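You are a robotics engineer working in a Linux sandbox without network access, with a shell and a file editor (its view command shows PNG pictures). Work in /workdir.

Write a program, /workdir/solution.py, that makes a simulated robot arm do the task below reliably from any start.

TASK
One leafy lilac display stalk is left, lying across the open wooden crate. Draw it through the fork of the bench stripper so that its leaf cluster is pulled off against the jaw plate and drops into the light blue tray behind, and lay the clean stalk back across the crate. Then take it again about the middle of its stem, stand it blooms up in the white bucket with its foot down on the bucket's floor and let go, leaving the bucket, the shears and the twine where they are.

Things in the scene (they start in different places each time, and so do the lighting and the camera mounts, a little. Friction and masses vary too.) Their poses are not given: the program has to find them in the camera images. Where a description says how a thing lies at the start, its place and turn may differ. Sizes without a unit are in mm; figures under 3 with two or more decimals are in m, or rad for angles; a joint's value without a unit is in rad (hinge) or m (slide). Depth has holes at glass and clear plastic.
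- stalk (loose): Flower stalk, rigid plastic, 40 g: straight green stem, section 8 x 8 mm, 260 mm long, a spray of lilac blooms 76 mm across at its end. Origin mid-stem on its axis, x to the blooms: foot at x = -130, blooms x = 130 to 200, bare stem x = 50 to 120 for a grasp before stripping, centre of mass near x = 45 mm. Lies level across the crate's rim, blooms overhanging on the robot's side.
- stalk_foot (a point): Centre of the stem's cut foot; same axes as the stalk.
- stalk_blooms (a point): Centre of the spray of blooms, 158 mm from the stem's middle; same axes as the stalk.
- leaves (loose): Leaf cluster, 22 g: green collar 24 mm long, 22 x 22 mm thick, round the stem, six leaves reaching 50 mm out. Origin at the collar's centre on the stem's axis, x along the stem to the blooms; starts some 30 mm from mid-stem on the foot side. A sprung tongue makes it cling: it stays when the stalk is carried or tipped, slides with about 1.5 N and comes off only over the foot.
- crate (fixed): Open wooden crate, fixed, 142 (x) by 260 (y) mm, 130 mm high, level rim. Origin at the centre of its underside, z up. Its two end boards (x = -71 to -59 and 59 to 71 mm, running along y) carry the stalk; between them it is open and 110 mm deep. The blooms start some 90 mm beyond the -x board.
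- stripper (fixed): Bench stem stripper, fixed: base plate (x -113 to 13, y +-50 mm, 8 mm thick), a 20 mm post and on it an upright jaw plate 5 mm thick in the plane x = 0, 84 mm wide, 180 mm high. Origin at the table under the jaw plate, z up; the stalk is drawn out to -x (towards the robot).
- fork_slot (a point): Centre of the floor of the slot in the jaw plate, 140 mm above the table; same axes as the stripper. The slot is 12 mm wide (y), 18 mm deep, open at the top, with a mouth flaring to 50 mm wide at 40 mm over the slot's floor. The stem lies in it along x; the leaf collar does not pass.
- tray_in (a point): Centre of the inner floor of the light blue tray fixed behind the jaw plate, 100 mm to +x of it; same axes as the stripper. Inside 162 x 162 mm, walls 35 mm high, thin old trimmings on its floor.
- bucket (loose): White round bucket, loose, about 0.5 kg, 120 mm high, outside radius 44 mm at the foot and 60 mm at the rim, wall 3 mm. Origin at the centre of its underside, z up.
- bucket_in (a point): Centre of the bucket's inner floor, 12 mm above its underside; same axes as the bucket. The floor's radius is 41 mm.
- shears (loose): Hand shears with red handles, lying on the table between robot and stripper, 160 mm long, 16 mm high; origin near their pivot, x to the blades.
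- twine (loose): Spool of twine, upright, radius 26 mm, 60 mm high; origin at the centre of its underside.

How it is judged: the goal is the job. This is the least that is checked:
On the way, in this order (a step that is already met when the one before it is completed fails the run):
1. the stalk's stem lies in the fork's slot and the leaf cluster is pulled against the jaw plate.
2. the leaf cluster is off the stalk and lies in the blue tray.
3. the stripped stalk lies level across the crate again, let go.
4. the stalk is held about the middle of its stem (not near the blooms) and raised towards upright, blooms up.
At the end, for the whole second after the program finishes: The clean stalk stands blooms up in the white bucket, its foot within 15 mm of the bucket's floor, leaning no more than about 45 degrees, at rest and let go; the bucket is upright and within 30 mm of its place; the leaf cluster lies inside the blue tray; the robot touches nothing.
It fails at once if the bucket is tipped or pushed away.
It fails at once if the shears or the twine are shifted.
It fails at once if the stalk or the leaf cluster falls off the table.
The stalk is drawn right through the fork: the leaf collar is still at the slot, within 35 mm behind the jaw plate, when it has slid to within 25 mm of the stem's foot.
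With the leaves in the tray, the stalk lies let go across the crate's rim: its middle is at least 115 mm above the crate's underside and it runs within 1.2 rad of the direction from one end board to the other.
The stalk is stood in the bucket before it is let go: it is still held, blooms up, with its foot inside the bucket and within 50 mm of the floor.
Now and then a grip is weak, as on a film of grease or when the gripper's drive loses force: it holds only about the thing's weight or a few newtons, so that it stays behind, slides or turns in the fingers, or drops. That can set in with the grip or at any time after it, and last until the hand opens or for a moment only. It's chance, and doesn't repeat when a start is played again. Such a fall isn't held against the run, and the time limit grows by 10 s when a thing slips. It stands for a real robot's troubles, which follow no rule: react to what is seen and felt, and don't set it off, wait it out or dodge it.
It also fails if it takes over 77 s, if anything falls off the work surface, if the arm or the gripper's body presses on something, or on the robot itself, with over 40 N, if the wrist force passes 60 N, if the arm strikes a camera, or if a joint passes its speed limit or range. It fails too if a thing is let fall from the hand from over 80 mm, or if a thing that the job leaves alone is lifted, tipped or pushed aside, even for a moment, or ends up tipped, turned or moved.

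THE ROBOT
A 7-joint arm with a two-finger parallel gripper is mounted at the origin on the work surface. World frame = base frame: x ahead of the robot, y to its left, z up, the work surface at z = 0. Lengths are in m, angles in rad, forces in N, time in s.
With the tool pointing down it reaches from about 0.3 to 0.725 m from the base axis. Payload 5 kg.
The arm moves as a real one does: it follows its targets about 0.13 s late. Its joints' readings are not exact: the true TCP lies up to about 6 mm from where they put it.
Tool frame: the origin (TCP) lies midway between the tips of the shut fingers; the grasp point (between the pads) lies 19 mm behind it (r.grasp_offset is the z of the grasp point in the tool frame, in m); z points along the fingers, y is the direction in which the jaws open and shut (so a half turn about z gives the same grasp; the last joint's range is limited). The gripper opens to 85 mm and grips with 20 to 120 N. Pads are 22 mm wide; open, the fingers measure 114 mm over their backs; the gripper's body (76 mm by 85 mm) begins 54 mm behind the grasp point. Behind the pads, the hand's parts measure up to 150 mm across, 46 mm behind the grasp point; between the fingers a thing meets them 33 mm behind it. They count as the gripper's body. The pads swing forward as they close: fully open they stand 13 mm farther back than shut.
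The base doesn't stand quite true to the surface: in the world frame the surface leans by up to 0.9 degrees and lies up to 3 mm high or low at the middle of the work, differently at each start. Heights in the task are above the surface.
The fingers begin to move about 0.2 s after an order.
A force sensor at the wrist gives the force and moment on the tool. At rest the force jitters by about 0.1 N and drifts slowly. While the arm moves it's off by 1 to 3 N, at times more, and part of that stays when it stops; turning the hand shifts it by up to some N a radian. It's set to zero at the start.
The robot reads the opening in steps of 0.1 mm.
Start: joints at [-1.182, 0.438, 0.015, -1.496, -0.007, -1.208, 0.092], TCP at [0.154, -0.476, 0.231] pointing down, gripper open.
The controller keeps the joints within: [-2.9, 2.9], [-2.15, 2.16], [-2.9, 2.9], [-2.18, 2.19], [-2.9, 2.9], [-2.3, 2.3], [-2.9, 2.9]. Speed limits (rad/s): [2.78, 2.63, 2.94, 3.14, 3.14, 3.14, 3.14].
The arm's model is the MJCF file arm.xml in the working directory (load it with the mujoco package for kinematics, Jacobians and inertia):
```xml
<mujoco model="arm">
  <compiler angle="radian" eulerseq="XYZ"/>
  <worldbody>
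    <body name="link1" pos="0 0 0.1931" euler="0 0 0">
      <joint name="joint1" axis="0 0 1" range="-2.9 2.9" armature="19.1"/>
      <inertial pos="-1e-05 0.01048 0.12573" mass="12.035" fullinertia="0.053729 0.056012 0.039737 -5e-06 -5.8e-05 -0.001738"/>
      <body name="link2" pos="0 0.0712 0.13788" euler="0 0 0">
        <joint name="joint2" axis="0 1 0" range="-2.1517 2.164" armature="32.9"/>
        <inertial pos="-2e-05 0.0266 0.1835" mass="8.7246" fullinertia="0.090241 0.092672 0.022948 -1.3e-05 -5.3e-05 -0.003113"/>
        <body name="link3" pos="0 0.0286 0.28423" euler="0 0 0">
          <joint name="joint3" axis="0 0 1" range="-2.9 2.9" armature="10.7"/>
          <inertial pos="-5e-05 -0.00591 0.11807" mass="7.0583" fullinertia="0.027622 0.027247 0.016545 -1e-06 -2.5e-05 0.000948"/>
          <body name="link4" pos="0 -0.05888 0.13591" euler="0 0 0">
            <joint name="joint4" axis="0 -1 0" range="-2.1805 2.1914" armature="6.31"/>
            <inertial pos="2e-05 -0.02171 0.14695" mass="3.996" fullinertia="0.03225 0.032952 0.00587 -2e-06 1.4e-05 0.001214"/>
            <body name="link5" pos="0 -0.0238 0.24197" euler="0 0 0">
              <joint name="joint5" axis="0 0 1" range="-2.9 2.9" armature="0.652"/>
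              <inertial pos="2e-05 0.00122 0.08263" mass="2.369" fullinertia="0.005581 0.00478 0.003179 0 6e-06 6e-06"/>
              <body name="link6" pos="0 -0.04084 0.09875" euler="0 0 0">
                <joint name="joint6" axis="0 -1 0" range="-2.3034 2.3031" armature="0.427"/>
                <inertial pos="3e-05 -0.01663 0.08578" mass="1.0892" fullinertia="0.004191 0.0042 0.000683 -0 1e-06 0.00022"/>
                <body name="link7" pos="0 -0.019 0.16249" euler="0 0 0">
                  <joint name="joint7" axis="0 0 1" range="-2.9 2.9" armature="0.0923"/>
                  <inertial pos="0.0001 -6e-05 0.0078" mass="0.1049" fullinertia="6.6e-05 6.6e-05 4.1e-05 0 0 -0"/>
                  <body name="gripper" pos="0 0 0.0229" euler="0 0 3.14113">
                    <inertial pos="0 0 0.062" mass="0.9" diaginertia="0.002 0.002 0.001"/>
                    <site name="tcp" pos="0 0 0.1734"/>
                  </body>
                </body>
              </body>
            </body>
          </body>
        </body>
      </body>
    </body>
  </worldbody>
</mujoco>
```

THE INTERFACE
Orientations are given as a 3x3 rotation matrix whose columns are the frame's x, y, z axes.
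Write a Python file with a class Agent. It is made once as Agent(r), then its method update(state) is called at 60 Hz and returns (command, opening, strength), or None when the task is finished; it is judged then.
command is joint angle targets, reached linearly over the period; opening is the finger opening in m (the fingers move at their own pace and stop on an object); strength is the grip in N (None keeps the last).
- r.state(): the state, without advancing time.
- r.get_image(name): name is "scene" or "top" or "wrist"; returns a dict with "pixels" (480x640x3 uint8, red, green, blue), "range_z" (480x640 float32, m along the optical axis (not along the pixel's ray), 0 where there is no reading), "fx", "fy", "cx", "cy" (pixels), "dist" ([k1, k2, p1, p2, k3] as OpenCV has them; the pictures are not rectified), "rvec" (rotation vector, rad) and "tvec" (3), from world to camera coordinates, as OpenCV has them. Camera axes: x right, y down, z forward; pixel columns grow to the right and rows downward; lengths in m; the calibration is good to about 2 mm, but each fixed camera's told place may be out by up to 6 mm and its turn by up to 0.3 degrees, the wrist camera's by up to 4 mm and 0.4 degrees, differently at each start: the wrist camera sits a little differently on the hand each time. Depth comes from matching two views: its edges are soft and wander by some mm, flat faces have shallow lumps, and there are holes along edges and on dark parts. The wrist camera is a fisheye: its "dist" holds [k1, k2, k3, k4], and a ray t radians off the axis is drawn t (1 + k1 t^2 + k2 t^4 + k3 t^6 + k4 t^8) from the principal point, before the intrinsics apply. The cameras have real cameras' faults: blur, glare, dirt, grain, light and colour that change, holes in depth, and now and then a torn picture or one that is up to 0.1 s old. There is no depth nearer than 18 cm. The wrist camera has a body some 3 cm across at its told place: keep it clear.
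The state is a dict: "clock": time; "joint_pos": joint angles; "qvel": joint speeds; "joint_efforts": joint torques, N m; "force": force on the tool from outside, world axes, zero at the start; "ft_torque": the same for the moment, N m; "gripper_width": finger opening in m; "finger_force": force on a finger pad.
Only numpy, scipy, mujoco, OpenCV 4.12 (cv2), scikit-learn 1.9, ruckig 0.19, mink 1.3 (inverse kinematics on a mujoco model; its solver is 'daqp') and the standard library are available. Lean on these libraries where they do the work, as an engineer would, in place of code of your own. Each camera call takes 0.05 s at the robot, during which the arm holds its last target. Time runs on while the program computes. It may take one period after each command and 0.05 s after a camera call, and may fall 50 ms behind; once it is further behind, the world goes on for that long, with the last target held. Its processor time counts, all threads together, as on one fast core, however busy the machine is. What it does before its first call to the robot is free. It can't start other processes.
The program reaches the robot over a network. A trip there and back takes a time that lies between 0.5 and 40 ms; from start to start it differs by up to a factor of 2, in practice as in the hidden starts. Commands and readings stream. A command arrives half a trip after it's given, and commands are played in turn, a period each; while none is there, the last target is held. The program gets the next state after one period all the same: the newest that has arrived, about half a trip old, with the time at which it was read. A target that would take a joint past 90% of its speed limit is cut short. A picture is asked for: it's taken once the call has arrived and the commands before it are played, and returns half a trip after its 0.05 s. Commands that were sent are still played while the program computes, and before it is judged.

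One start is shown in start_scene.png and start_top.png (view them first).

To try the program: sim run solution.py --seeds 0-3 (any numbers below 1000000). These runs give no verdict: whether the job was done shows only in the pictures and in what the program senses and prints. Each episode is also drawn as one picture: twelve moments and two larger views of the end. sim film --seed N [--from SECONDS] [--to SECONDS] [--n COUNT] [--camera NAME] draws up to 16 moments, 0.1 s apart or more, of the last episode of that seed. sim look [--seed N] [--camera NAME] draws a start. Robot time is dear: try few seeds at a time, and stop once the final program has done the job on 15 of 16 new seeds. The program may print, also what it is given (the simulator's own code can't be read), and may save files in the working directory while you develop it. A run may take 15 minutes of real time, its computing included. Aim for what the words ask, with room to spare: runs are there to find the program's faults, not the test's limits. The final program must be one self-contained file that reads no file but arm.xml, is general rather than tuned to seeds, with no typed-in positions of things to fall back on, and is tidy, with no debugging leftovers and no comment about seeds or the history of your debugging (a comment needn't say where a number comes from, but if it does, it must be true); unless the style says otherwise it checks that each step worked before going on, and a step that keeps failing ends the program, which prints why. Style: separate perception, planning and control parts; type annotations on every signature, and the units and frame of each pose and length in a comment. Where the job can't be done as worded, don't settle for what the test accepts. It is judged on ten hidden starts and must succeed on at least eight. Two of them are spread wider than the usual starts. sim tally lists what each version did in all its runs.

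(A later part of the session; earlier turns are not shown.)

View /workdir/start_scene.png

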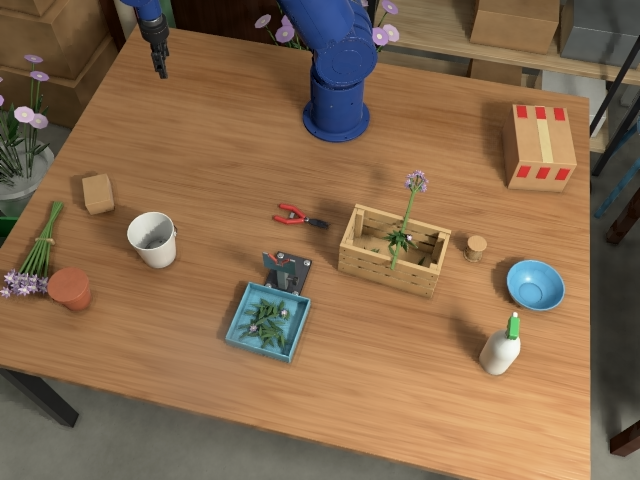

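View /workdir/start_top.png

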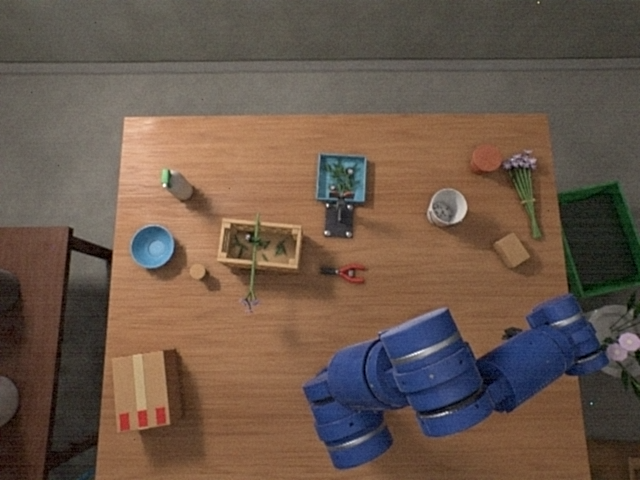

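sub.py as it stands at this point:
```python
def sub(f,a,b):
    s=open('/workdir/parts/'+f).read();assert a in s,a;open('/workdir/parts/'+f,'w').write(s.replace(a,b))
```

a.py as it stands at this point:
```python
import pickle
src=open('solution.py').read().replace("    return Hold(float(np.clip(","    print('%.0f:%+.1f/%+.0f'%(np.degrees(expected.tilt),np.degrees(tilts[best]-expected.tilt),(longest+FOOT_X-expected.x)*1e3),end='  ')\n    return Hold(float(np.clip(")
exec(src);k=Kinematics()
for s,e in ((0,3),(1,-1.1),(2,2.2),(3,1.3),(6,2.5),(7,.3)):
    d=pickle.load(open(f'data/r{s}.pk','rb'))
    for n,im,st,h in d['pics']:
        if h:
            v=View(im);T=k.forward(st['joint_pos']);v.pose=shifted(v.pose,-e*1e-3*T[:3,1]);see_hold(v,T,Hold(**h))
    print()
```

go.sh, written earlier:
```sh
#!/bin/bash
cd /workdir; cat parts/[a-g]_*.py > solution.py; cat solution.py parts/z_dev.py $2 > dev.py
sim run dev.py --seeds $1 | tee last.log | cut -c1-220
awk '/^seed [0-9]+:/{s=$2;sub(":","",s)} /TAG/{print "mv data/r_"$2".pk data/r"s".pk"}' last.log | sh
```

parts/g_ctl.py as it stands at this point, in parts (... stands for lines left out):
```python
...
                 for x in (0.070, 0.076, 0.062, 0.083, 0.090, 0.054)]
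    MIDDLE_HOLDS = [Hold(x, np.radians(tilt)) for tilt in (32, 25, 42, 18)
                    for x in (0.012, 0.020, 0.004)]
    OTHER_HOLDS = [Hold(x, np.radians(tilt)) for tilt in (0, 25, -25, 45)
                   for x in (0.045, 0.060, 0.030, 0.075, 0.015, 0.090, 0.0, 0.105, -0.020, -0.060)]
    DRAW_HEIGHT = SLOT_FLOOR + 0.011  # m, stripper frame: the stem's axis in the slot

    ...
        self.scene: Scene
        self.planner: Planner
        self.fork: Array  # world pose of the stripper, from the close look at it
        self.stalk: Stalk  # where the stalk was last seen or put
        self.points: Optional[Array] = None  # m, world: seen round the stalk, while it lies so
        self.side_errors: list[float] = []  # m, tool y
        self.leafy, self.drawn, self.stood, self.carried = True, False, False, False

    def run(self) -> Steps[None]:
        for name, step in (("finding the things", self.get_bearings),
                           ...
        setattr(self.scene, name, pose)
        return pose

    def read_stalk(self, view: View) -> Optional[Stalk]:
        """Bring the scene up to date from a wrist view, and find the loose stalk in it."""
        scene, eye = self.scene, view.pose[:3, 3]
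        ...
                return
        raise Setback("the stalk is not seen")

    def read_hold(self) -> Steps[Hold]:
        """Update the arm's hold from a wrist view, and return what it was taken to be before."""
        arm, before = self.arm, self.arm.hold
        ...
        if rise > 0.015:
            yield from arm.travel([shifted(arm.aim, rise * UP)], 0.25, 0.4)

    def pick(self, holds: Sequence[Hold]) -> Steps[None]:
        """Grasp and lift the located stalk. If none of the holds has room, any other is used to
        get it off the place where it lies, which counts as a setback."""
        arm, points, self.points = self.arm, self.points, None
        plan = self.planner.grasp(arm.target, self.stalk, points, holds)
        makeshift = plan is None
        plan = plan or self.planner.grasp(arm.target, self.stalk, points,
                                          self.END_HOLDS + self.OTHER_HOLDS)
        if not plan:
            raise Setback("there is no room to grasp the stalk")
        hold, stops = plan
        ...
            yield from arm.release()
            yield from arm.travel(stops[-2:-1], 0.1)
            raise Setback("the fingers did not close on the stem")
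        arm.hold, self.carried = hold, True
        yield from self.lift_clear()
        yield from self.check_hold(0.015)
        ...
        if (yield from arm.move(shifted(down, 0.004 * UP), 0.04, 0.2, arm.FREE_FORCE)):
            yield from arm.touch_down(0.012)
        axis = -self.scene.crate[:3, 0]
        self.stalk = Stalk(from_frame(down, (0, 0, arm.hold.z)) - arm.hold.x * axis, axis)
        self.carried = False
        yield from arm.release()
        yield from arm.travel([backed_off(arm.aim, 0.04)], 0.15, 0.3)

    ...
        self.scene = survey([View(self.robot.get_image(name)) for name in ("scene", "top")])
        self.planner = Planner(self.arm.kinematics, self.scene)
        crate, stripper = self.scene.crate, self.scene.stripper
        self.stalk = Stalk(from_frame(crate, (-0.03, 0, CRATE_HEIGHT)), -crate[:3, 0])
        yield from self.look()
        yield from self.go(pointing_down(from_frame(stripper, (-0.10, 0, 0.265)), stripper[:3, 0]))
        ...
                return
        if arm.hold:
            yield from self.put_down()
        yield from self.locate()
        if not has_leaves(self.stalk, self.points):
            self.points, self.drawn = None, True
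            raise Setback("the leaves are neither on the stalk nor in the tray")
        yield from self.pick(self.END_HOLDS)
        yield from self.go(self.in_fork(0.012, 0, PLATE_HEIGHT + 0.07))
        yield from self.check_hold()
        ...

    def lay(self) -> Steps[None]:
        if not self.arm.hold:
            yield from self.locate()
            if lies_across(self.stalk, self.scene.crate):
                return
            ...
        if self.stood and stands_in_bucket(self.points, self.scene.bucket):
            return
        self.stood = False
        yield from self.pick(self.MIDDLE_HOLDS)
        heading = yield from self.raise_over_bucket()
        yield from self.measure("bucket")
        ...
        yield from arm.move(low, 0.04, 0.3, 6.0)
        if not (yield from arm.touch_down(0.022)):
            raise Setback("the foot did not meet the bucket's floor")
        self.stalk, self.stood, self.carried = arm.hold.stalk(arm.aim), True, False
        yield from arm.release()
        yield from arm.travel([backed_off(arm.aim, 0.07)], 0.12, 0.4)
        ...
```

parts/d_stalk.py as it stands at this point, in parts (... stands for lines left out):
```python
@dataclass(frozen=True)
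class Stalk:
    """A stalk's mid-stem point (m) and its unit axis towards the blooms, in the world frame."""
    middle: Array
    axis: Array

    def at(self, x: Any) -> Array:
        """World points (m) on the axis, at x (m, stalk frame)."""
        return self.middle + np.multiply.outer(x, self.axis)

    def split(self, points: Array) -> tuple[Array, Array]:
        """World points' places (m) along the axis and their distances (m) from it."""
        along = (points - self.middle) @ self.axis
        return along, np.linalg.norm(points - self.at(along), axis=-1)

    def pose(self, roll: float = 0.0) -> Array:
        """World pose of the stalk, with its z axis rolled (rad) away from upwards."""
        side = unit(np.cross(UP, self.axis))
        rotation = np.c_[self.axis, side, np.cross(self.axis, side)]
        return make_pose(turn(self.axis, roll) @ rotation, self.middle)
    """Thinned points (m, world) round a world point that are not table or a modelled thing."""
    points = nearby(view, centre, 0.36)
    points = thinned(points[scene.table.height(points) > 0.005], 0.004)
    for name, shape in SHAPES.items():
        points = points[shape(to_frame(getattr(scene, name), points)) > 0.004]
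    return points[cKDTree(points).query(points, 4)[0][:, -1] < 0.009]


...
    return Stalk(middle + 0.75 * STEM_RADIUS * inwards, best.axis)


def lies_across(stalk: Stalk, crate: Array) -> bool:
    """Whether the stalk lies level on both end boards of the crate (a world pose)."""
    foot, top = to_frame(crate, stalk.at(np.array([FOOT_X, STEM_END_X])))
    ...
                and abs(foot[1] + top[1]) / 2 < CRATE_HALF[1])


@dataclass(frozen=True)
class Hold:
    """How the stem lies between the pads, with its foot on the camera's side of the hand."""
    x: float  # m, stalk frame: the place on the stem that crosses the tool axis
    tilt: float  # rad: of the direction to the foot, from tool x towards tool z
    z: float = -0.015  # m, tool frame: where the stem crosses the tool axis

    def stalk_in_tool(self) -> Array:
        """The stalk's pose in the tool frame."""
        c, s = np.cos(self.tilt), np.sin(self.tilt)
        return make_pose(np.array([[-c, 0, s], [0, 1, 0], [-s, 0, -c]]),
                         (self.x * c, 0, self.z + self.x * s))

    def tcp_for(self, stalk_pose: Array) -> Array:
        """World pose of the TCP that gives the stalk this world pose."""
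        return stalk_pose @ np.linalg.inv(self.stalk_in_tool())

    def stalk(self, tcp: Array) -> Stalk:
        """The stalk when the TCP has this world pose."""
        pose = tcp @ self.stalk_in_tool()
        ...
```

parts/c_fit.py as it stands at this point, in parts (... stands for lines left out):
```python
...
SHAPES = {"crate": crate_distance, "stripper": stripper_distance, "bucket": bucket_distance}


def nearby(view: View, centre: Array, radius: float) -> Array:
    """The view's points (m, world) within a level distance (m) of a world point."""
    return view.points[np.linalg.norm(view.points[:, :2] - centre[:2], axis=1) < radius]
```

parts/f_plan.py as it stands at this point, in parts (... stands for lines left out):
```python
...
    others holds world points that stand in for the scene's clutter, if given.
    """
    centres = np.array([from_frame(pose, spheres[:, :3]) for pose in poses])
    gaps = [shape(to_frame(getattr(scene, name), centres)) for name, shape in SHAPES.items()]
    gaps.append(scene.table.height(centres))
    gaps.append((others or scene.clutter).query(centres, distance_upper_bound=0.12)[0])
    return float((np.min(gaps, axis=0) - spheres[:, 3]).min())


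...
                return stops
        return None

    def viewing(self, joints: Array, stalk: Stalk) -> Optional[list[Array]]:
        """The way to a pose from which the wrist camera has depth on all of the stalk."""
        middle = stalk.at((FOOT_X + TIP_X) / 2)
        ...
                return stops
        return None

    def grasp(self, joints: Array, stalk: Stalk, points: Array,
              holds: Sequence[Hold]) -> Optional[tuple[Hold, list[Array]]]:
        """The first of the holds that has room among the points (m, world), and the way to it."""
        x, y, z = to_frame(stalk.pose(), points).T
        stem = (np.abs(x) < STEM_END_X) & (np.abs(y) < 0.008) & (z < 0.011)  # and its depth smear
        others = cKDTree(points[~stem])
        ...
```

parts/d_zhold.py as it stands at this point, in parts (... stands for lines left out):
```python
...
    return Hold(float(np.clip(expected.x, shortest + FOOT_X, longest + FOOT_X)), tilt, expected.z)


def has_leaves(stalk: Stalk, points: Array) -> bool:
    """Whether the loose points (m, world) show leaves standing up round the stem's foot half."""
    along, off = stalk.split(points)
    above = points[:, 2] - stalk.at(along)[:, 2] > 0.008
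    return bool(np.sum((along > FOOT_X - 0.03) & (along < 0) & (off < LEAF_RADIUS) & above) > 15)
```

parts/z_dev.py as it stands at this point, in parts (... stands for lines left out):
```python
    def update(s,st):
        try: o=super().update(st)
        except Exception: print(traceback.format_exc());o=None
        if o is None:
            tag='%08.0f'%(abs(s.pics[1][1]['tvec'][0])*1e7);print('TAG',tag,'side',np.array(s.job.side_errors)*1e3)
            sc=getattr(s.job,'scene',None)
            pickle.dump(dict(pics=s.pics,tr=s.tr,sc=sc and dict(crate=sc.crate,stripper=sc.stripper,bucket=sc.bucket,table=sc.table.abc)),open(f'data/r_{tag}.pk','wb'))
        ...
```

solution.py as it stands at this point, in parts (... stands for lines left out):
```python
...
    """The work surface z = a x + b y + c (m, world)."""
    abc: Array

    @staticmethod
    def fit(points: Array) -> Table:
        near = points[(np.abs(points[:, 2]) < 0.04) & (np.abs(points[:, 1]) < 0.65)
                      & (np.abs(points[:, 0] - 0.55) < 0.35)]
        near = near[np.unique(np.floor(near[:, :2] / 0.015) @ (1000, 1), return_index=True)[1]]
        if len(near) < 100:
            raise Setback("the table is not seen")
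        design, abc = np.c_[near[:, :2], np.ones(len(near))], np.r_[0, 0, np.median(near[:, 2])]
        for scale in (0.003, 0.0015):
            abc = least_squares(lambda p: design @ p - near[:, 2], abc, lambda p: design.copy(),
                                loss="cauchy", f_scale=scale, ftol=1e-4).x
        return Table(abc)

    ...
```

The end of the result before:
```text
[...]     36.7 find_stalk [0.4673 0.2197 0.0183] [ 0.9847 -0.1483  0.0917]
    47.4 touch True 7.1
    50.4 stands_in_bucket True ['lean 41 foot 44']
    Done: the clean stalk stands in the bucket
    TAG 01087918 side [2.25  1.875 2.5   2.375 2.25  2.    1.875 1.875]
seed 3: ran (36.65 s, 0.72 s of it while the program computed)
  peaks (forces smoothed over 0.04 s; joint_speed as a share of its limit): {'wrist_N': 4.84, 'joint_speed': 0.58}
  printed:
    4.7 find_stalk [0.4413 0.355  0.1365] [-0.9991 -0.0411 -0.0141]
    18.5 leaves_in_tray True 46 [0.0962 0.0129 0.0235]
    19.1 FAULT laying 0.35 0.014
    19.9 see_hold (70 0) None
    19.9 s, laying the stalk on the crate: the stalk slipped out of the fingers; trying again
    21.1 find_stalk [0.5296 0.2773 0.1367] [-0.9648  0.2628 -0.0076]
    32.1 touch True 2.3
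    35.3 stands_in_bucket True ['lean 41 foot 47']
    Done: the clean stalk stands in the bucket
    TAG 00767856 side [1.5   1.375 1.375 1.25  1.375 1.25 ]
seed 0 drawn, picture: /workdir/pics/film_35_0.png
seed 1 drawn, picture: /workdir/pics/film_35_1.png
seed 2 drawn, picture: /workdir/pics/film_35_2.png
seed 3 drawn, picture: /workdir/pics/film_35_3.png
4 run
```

```bash
cd /workdir; sim film --seed 0 --from 29.7 --to 41 --n 16 --camera wrist;  cp pics/$(ls -t pics | head -1) p.png
```

View /workdir/p.png

View /workdir/pics/film_35_0.png

```text
picture: /workdir/pics/part_5_0.png
```

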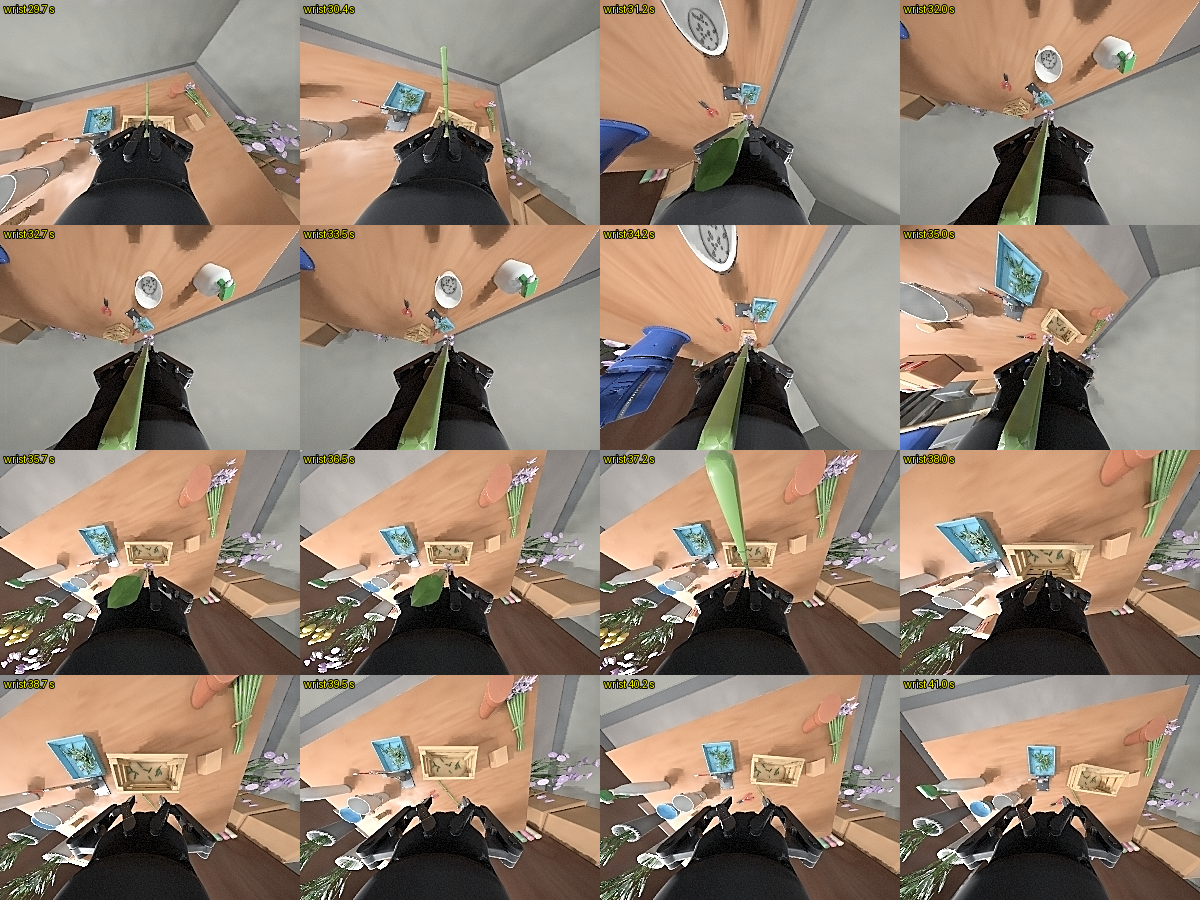

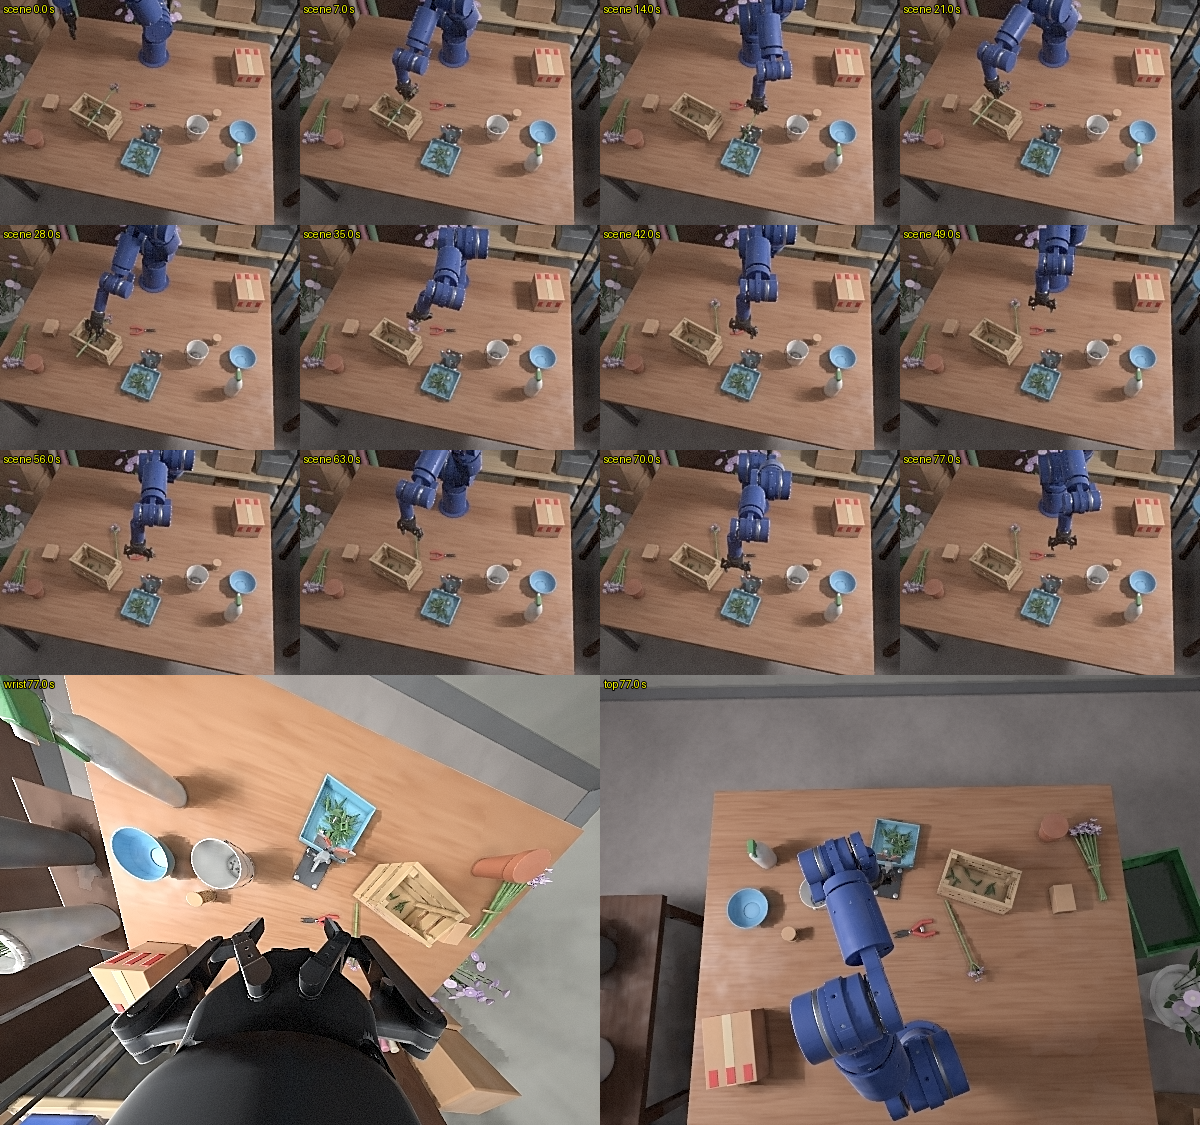

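```bash
cd /workdir; python3 - <<'E'
from sub import sub
s=open('parts/g_ctl.py').read()
a=s.index('    def read_stalk');b=s.index('    def read_hold')
s=s[:a]+'''    def read_stalk(self, view: View) -> Optional[Sighting]:
        """Bring the scene up to date from a wrist view, and find the loose stalk in it."""
        scene, eye = self.scene, view.pose[:3, 3]
        scene.table = Table.fit(nearby(view, eye, 0.33))
        for name in SHAPES:
            if np.linalg.norm(getattr(scene, name)[:2, 3] - eye[:2]) < 0.4:
                pose = refine(view, name, getattr(scene, name))
                if pose is not None:
                    setattr(scene, name, pose)
        return sight_stalk(view, scene)

    def look_for_stalk(self, guess: Stalk) -> Steps[Optional[Sighting]]:
        """Look at where the stalk may be; None if it is not seen or the arm cannot get there."""
        self.arm.opening = FULL_OPENING
        stops = self.planner.viewing(self.arm.target, guess)
        if not stops:
            return None
        yield from self.arm.travel(stops)
        return (yield from self.observe(self.read_stalk))

    def locate(self) -> Steps[Sighting]:
        """Find the loose stalk, first where it was left and then round about.

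        A stalk that is found somewhere unexpected is confirmed by a second look, from above it.
        """
        if self.sighting:
            return self.sighting
        guesses = self.planner.search_places(self.arm.tcp[:3, 3])
        for guess in [self.left_at] + guesses if self.left_at else guesses:
            found = yield from self.look_for_stalk(guess)
            if found and np.linalg.norm(found.stalk.at(TIP_X) - guess.at(TIP_X)) > 0.12:
                found = yield from self.look_for_stalk(found.stalk)
            if found:
                self.sighting, self.left_at = found, found.stalk
                return found
        raise Setback("the stalk is not seen")

'''+s[b:]
open('parts/g_ctl.py','w').write(s)
sub('g_ctl.py','''        self.stalk: Stalk  # where the stalk was last seen or put
        self.points: Optional[Array] = None  # m, world: seen round the stalk, while it lies so
''','''        self.left_at: Optional[Stalk] = None  # where the stalk should lie; None once it is lifted
        self.sighting: Optional[Sighting] = None  # good until the hand goes for the stalk
''')
sub('g_ctl.py','''        self.leafy, self.drawn, self.stood, self.carried = True, False, False, False
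''','''        self.leafy = True  # until the leaves have been seen in the tray
        self.drawn = False  # the leaves may be off, and the tray has not been looked into since
        self.stood = False  # the stalk was let go with its foot on the bucket's floor
''')
sub('g_ctl.py','-55 if','-62 if')
sub('g_ctl.py','''    def pick(self, holds: Sequence[Hold]) -> Steps[None]:
        """Grasp and lift the located stalk. If none of the holds has room, any other is used to
        get it off the place where it lies, which counts as a setback."""
        arm, points, self.points = self.arm, self.points, None
        plan = self.planner.grasp(arm.target, self.stalk, points, holds)
        makeshift = plan is None
        plan = plan or self.planner.grasp(arm.target, self.stalk, points,
                                          self.END_HOLDS + self.OTHER_HOLDS)
''','''    def pick(self, seen: Sighting, holds: Sequence[Hold]) -> Steps[None]:
        """Grasp and lift the stalk.

        If none of the holds has room, any other is used to free it, which counts as a setback.
        """
        arm, self.sighting = self.arm, None
        plan = self.planner.grasp(arm.target, seen, holds)
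        makeshift = plan is None
        plan = plan or self.planner.grasp(arm.target, seen, self.ANY_HOLDS)
''')
sub('g_ctl.py','''OTHER_HOLDS = [Hold(x, np.radians(tilt)) for tilt in (0, 25, -25, 45)
                   for x''','''ANY_HOLDS = [Hold(x, np.radians(tilt)) for tilt in (0, 25, -25, 45)
                 for x''')
sub('g_ctl.py','arm.hold, self.carried = hold, True','arm.hold, self.left_at = hold, None')
sub('g_ctl.py','''        self.stalk = Stalk(from_frame(down, (0, 0, arm.hold.z)) - arm.hold.x * axis, axis)
        self.carried = False
''','''        self.left_at = Stalk(from_frame(down, (0, 0, arm.hold.z)) - arm.hold.x * axis, axis)
''')
sub('g_ctl.py','self.stalk = Stalk(from_frame(crate','self.left_at = Stalk(from_frame(crate')
sub('g_ctl.py','''        yield from self.locate()
        if not has_leaves(self.stalk, self.points):
            self.points, self.drawn = None, True
''','''        seen = yield from self.locate()
        if not has_leaves(seen):
            self.sighting, self.drawn = None, True
''')
sub('g_ctl.py','self.pick(self.END_HOLDS)','self.pick(seen, self.END_HOLDS)')
sub('g_ctl.py','''            yield from self.locate()
            if lies_across(self.stalk, self.scene.crate):
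                return
            yield from self.pick(self.END_HOLDS + self.OTHER_HOLDS)
        yield from self.put_down()
        yield from self.locate()
        if not lies_across(self.stalk, self.scene.crate):''','''            seen = yield from self.locate()
            if lies_across(seen.stalk, self.scene.crate):
                return
            yield from self.pick(seen, self.ANY_HOLDS)
        yield from self.put_down()
        seen = yield from self.locate()
        if not lies_across(seen.stalk, self.scene.crate):''')
sub('g_ctl.py','''        yield from self.locate()
        if self.stood and stands_in_bucket(self.points,''','''        seen = yield from self.locate()
        if self.stood and stands_in_bucket(seen.points,''')
sub('g_ctl.py','self.pick(self.MIDDLE_HOLDS)','self.pick(seen, self.MIDDLE_HOLDS)')
sub('g_ctl.py','self.stalk, self.stood, self.carried = arm.hold.stalk(arm.aim), True, False','self.left_at, self.stood = arm.hold.stalk(arm.aim), True')
sub('d_stalk.py','''def lies_across(''','''@dataclass(frozen=True)
class Sighting:
    """The loose stalk, and the loose points (m, world) of the view it was found in."""
    stalk: Stalk
    points: Array


def sight_stalk(view: View, scene: Scene) -> Optional[Sighting]:
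    """Find the stalk in a wrist view, ignoring clutter and the edges of the modelled things."""
    eye = view.pose[:3, 3]
    points = loose_points(view, scene, eye)
    stalk = find_stalk(points[scene.clutter.query(points, distance_upper_bound=0.02)[0] > 0.015], eye)
    if stalk and np.median(scene_distance(scene, stalk.at(np.linspace(FOOT_X, 0.1, 24)))) > 0.009:
        return Sighting(stalk, points)
    return None


def lies_across(''')
sub('d_stalk.py','''    for name, shape in SHAPES.items():
        points = points[shape(to_frame(getattr(scene, name), points)) > 0.004]
''','''    points = points[scene_distance(scene, points) > 0.004]
''')
sub('c_fit.py','''def nearby(''','''def scene_distance(scene: Scene, points: Array) -> Array:
    """Signed distance (m) of world points to the nearest of crate, stripper and bucket."""
    return np.min([shape(to_frame(getattr(scene, name), points))
                   for name, shape in SHAPES.items()], axis=0)


def nearby(''')
sub('f_plan.py','''    gaps = [shape(to_frame(getattr(scene, name), centres)) for name, shape in SHAPES.items()]
    gaps.append(scene.table.height(centres))
    gaps.append((others or scene.clutter).query(centres, distance_upper_bound=0.12)[0])
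''','''    gaps = [scene_distance(scene, centres), scene.table.height(centres),
            (others or scene.clutter).query(centres, distance_upper_bound=0.12)[0]]
''')
sub('f_plan.py','''    def grasp(self, joints: Array, stalk: Stalk, points: Array,
              holds: Sequence[Hold]) -> Optional[tuple[Hold, list[Array]]]:
        """The first of the holds that has room among the points (m, world), and the way to it."""
''','''    def grasp(self, joints: Array, seen: Sighting,
              holds: Sequence[Hold]) -> Optional[tuple[Hold, list[Array]]]:
        """The first of the holds that has room round the stalk, and the way to it."""
        stalk, points = seen.stalk, seen.points
''')
sub('f_plan.py','''    def viewing(''','''    @staticmethod
    def search_places(hand: Array) -> list[Stalk]:
        """Where to look for a lost stalk: under the hand (m, world), then in rings round the base."""
        bearing, reach = np.arctan2(hand[1], hand[0]), np.clip(np.hypot(*hand[:2]), 0.45, 0.6)
        ring = sorted(np.radians([-55, -27, 0, 27, 55]), key=lambda angle: abs(angle - bearing))
        places = [(reach, bearing)] + [(0.40, angle) for angle in ring[:3]]
        places += [(0.68, angle) for angle in ring] + [(0.40, angle) for angle in ring[3:]]
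        return [Stalk(np.array([r * np.cos(a), r * np.sin(a), CRATE_HEIGHT]),
                      -np.array([np.cos(a), np.sin(a), 0.0])) for r, a in places]

    def viewing(''')
sub('d_zhold.py','''def has_leaves(stalk: Stalk, points: Array) -> bool:
    """Whether the loose points (m, world) show leaves standing up round the stem's foot half."""
''','''def has_leaves(seen: Sighting) -> bool:
    """Whether leaves stand up round the foot half of the stem."""
    stalk, points = seen.stalk, seen.points
''')
sub('z_dev.py',"        if o is None:\n","        if st['clock']>76.5: print('DEV TIMEOUT');o=None\n        if o is None:\n")
E
(cat fault_base.py; echo "FAULTS={0:('standing',0,99,.00799),4:('standing',3.4,.3,.014),5:('in_fork',.2,99,.00798),6:('in_fork',3.6,99,.00799)}") > fault.py; ./go.sh 0 fault.py; ./go.sh 4-6 fault.py
```

```text
seed 0: ran (74.58 s, 1.97 s of it while the program computed)
  peaks (forces smoothed over 0.04 s; joint_speed as a share of its limit): {'wrist_N': 19.27, 'joint_speed': 0.52}
  printed:
    4.9 find_stalk [ 0.5758 -0.1918  0.1391] [-0.9688  0.2475 -0.0084]
    18.5 leaves_in_tray True 44 [0.1373 0.0071 0.0234]
    23.4 touch True 3.0
    25.6 find_stalk [ 0.6281 -0.2299  0.1384] [-0.9451  0.3266 -0.0083]
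    29.8 FAULT standing 99 0.00799
    32.2 see_hold (12 32) None
    32.4 see_hold (12 32) None
    32.4 s, standing the stalk in the bucket: the stalk slipped out of the fingers; trying again
    34.3 find_stalk None
    34.5 find_stalk None
    35.8 find_stalk None
    36.0 find_stalk None
    37.3 find_stalk None
    37.5 find_stalk None
    39.1 find_stalk None
    39.3 find_stalk None
    41.2 find_stalk [0.7547 0.2534 0.0209] [ 0.8999 -0.4285  0.0814]
    42.8 find_stalk [0.764  0.2483 0.0236] [ 0.9021 -0.4232  0.0845]
    49.0 s, standing the stalk in the bucket: the stalk could not be taken at the right place; trying again
    55.0 touch True -0.5
    59.0 find_stalk [ 0.6223 -0.2297  0.1377] [-0.9455  0.3255 -0.0035]
    70.1 touch True 6.3
    73.1 stands_in_bucket True ['lean 40 foot 46']
    Done: the clean stalk stands in the bucket
    TAG 00751395 side [2.875 3.125 3.125 3.125 3.125 3.    2.875 3.    2.625 2.75  3.    2.875 2.875 2.875 3.125 3.    2.875]
seed 0 drawn, picture: /workdir/pics/film_36_0.png
1 run
seed 4: ran (77.88 s, 0.81 s of it while the program computed)
  peaks (forces smoothed over 0.04 s; joint_speed as a share of its limit): {'wrist_N': 11.36, 'joint_speed': 0.55}
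  printed:
    4.7 find_stalk [ 0.5897 -0.2321  0.1381] [-0.953   0.303  -0.0028]
    8.2 see_hold (70 0) (70 11)
    8.4 see_hold (70 0) (70 11)
    8.4 s, stripping the stalk: the stalk has moved in the fingers; trying again
    9.9 refine crate None
    12.5 touch True 2.3
    14.9 find_stalk [ 0.5782 -0.2598  0.1377] [-0.9595  0.2817 -0.0045]
    28.4 leaves_in_tray True 47 [ 0.1444 -0.0022  0.0232]
    33.3 touch True 4.0
    35.5 find_stalk [ 0.6442 -0.2743  0.1372] [-0.9599  0.2802 -0.0003]
    42.9 FAULT standing 0.3 0.014
    43.6 s, standing the stalk in the bucket: the stalk slipped out of the fingers; trying again
    45.2 find_stalk None
    45.4 find_stalk None
    46.7 find_stalk None
    46.9 find_stalk None
    48.2 find_stalk None
    48.4 find_stalk None
    50.0 find_stalk None
    50.2 find_stalk None
    52.1 find_stalk None
    52.3 find_stalk None
    53.7 find_stalk None
    53.9 find_stalk None
    55.8 find_stalk None
    56.0 find_stalk None
    57.4 find_stalk None
    57.6 find_stalk None
    58.9 find_stalk None
    59.1 find_stalk None
    61.0 find_stalk None
    61.2 find_stalk None
    62.6 find_stalk None
    62.7 find_stalk None
    62.7 s, standing the stalk in the bucket: the stalk is not seen; trying again
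    63.7 find_stalk None
    63.9 find_stalk None
    64.8 find_stalk None
    65.0 find_stalk None
    66.3 find_stalk None
    66.5 find_stalk None
    67.7 find_stalk None
    67.9 find_stalk None
    70.1 find_stalk None
    70.3 find_stalk None
    71.7 find_stalk None
    71.9 find_stalk None
    73.2 find_stalk None
    73.4 find_stalk None
    74.7 find_stalk None
    74.9 find_stalk None
    76.2 find_stalk None
    76.4 find_stalk None
    DEV TIMEOUT
    TAG 00421942 side [0.75  0.375 1.25  1.    1.    0.875 0.625 0.625 0.625 0.25  0.625 0.75  0.375 0.875 0.875 0.5   0.75  0.75  0.875 1.    0.875 0.875 1.    1.    1.    0.375
     1.5   1.375 1.5   1.375 0.25  1.    0.875 0.75  0.75  1.    0.875 1.    1.    0.875 0.75  0.875 0.875 0.75  0.75 ]
seed 5: ran (51.62 s, 0.73 s of it while the program computed)
  peaks (forces smoothed over 0.04 s; joint_speed as a share of its limit): {'wrist_N': 41.28, 'joint_speed': 0.59}
  printed:
    4.8 find_stalk [0.4862 0.3846 0.1378] [-0.9855  0.1698  0.0068]
    8.5 FAULT in_fork 99 0.00798
    10.2 s, stripping the stalk: something is in the way; trying again
    10.3 see_hold (70 0) (70 62)
    10.5 see_hold (70 0) (70 62)
    12.4 see_hold (70 62) None
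    12.4 s, stripping the stalk: the stalk slipped out of the fingers; trying again
    14.3 refine stripper None
    14.3 find_stalk [0.5224 0.3218 0.1371] [-0.9617  0.2741  0.0016]
    15.7 find_stalk [0.524  0.3187 0.1365] [-0.9607  0.2776  0.003 ]
    29.2 leaves_in_tray True 49 [ 0.1369 -0.0025  0.024 ]
    33.6 touch True 4.0
    35.8 find_stalk [0.5428 0.364  0.1374] [-0.9885  0.151   0.0017]
    47.1 touch True 2.7
    50.2 stands_in_bucket True ['lean 41 foot 43']
    Done: the clean stalk stands in the bucket
    TAG 01133228 side [1.375 1.125 1.125 2.25  1.25  1.5   1.5   1.625]
seed 6: ran (77.9 s, 1.07 s of it while the program computed)
  peaks (forces smoothed over 0.04 s; joint_speed as a share of its limit): {'wrist_N': 11.82, 'joint_speed': 0.6}
  printed:
    4.9 find_stalk [ 0.5218 -0.3569  0.1424] [-0.9792  0.203   0.0027]
    8.3 see_hold (70 0) (70 10)
    8.5 see_hold (70 0) (70 10)
    8.5 s, stripping the stalk: the stalk has moved in the fingers; trying again
    12.6 touch True 2.6
    14.9 find_stalk [ 0.5306 -0.3313  0.143 ] [-0.9957  0.0923  0.004 ]
    18.4 see_hold (70 0) (70 4)
    18.5 see_hold (70 0) (70 4)
    18.5 s, stripping the stalk: the stalk has moved in the fingers; trying again
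    22.4 touch True 2.9
    24.7 find_stalk [ 0.5266 -0.3309  0.1431] [-0.9962  0.0868  0.0054]
    31.7 FAULT in_fork 99 0.00799
    35.1 s, stripping the stalk: the stalk slipped out of the fingers; trying again
    36.6 leaves_in_tray False 6 [ 0.0695 -0.029   0.0514]
    36.8 leaves_in_tray False 6 [ 0.0677 -0.0264  0.048 ]
    38.1 find_stalk [0.531  0.1221 0.069 ] [0.705  0.0072 0.7091]
    40.6 find_stalk [0.615  0.1218 0.1519] [-0.7077 -0.0083 -0.7065]
    59.4 leaves_in_tray True 42 [0.1377 0.0321 0.0234]
    65.5 touch True 6.3
    68.0 find_stalk [ 0.5886 -0.3357  0.1421] [-0.9965  0.0833  0.0042]
    DEV TIMEOUT
    TAG 00534426 side [2.625 2.5   2.875 2.375 2.625 2.625 2.25  2.75 ]
seed 4 drawn, picture: /workdir/pics/film_39_4.png
seed 5 drawn, picture: /workdir/pics/film_39_5.png
seed 6 drawn, picture: /workdir/pics/film_39_6.png
3 run
```

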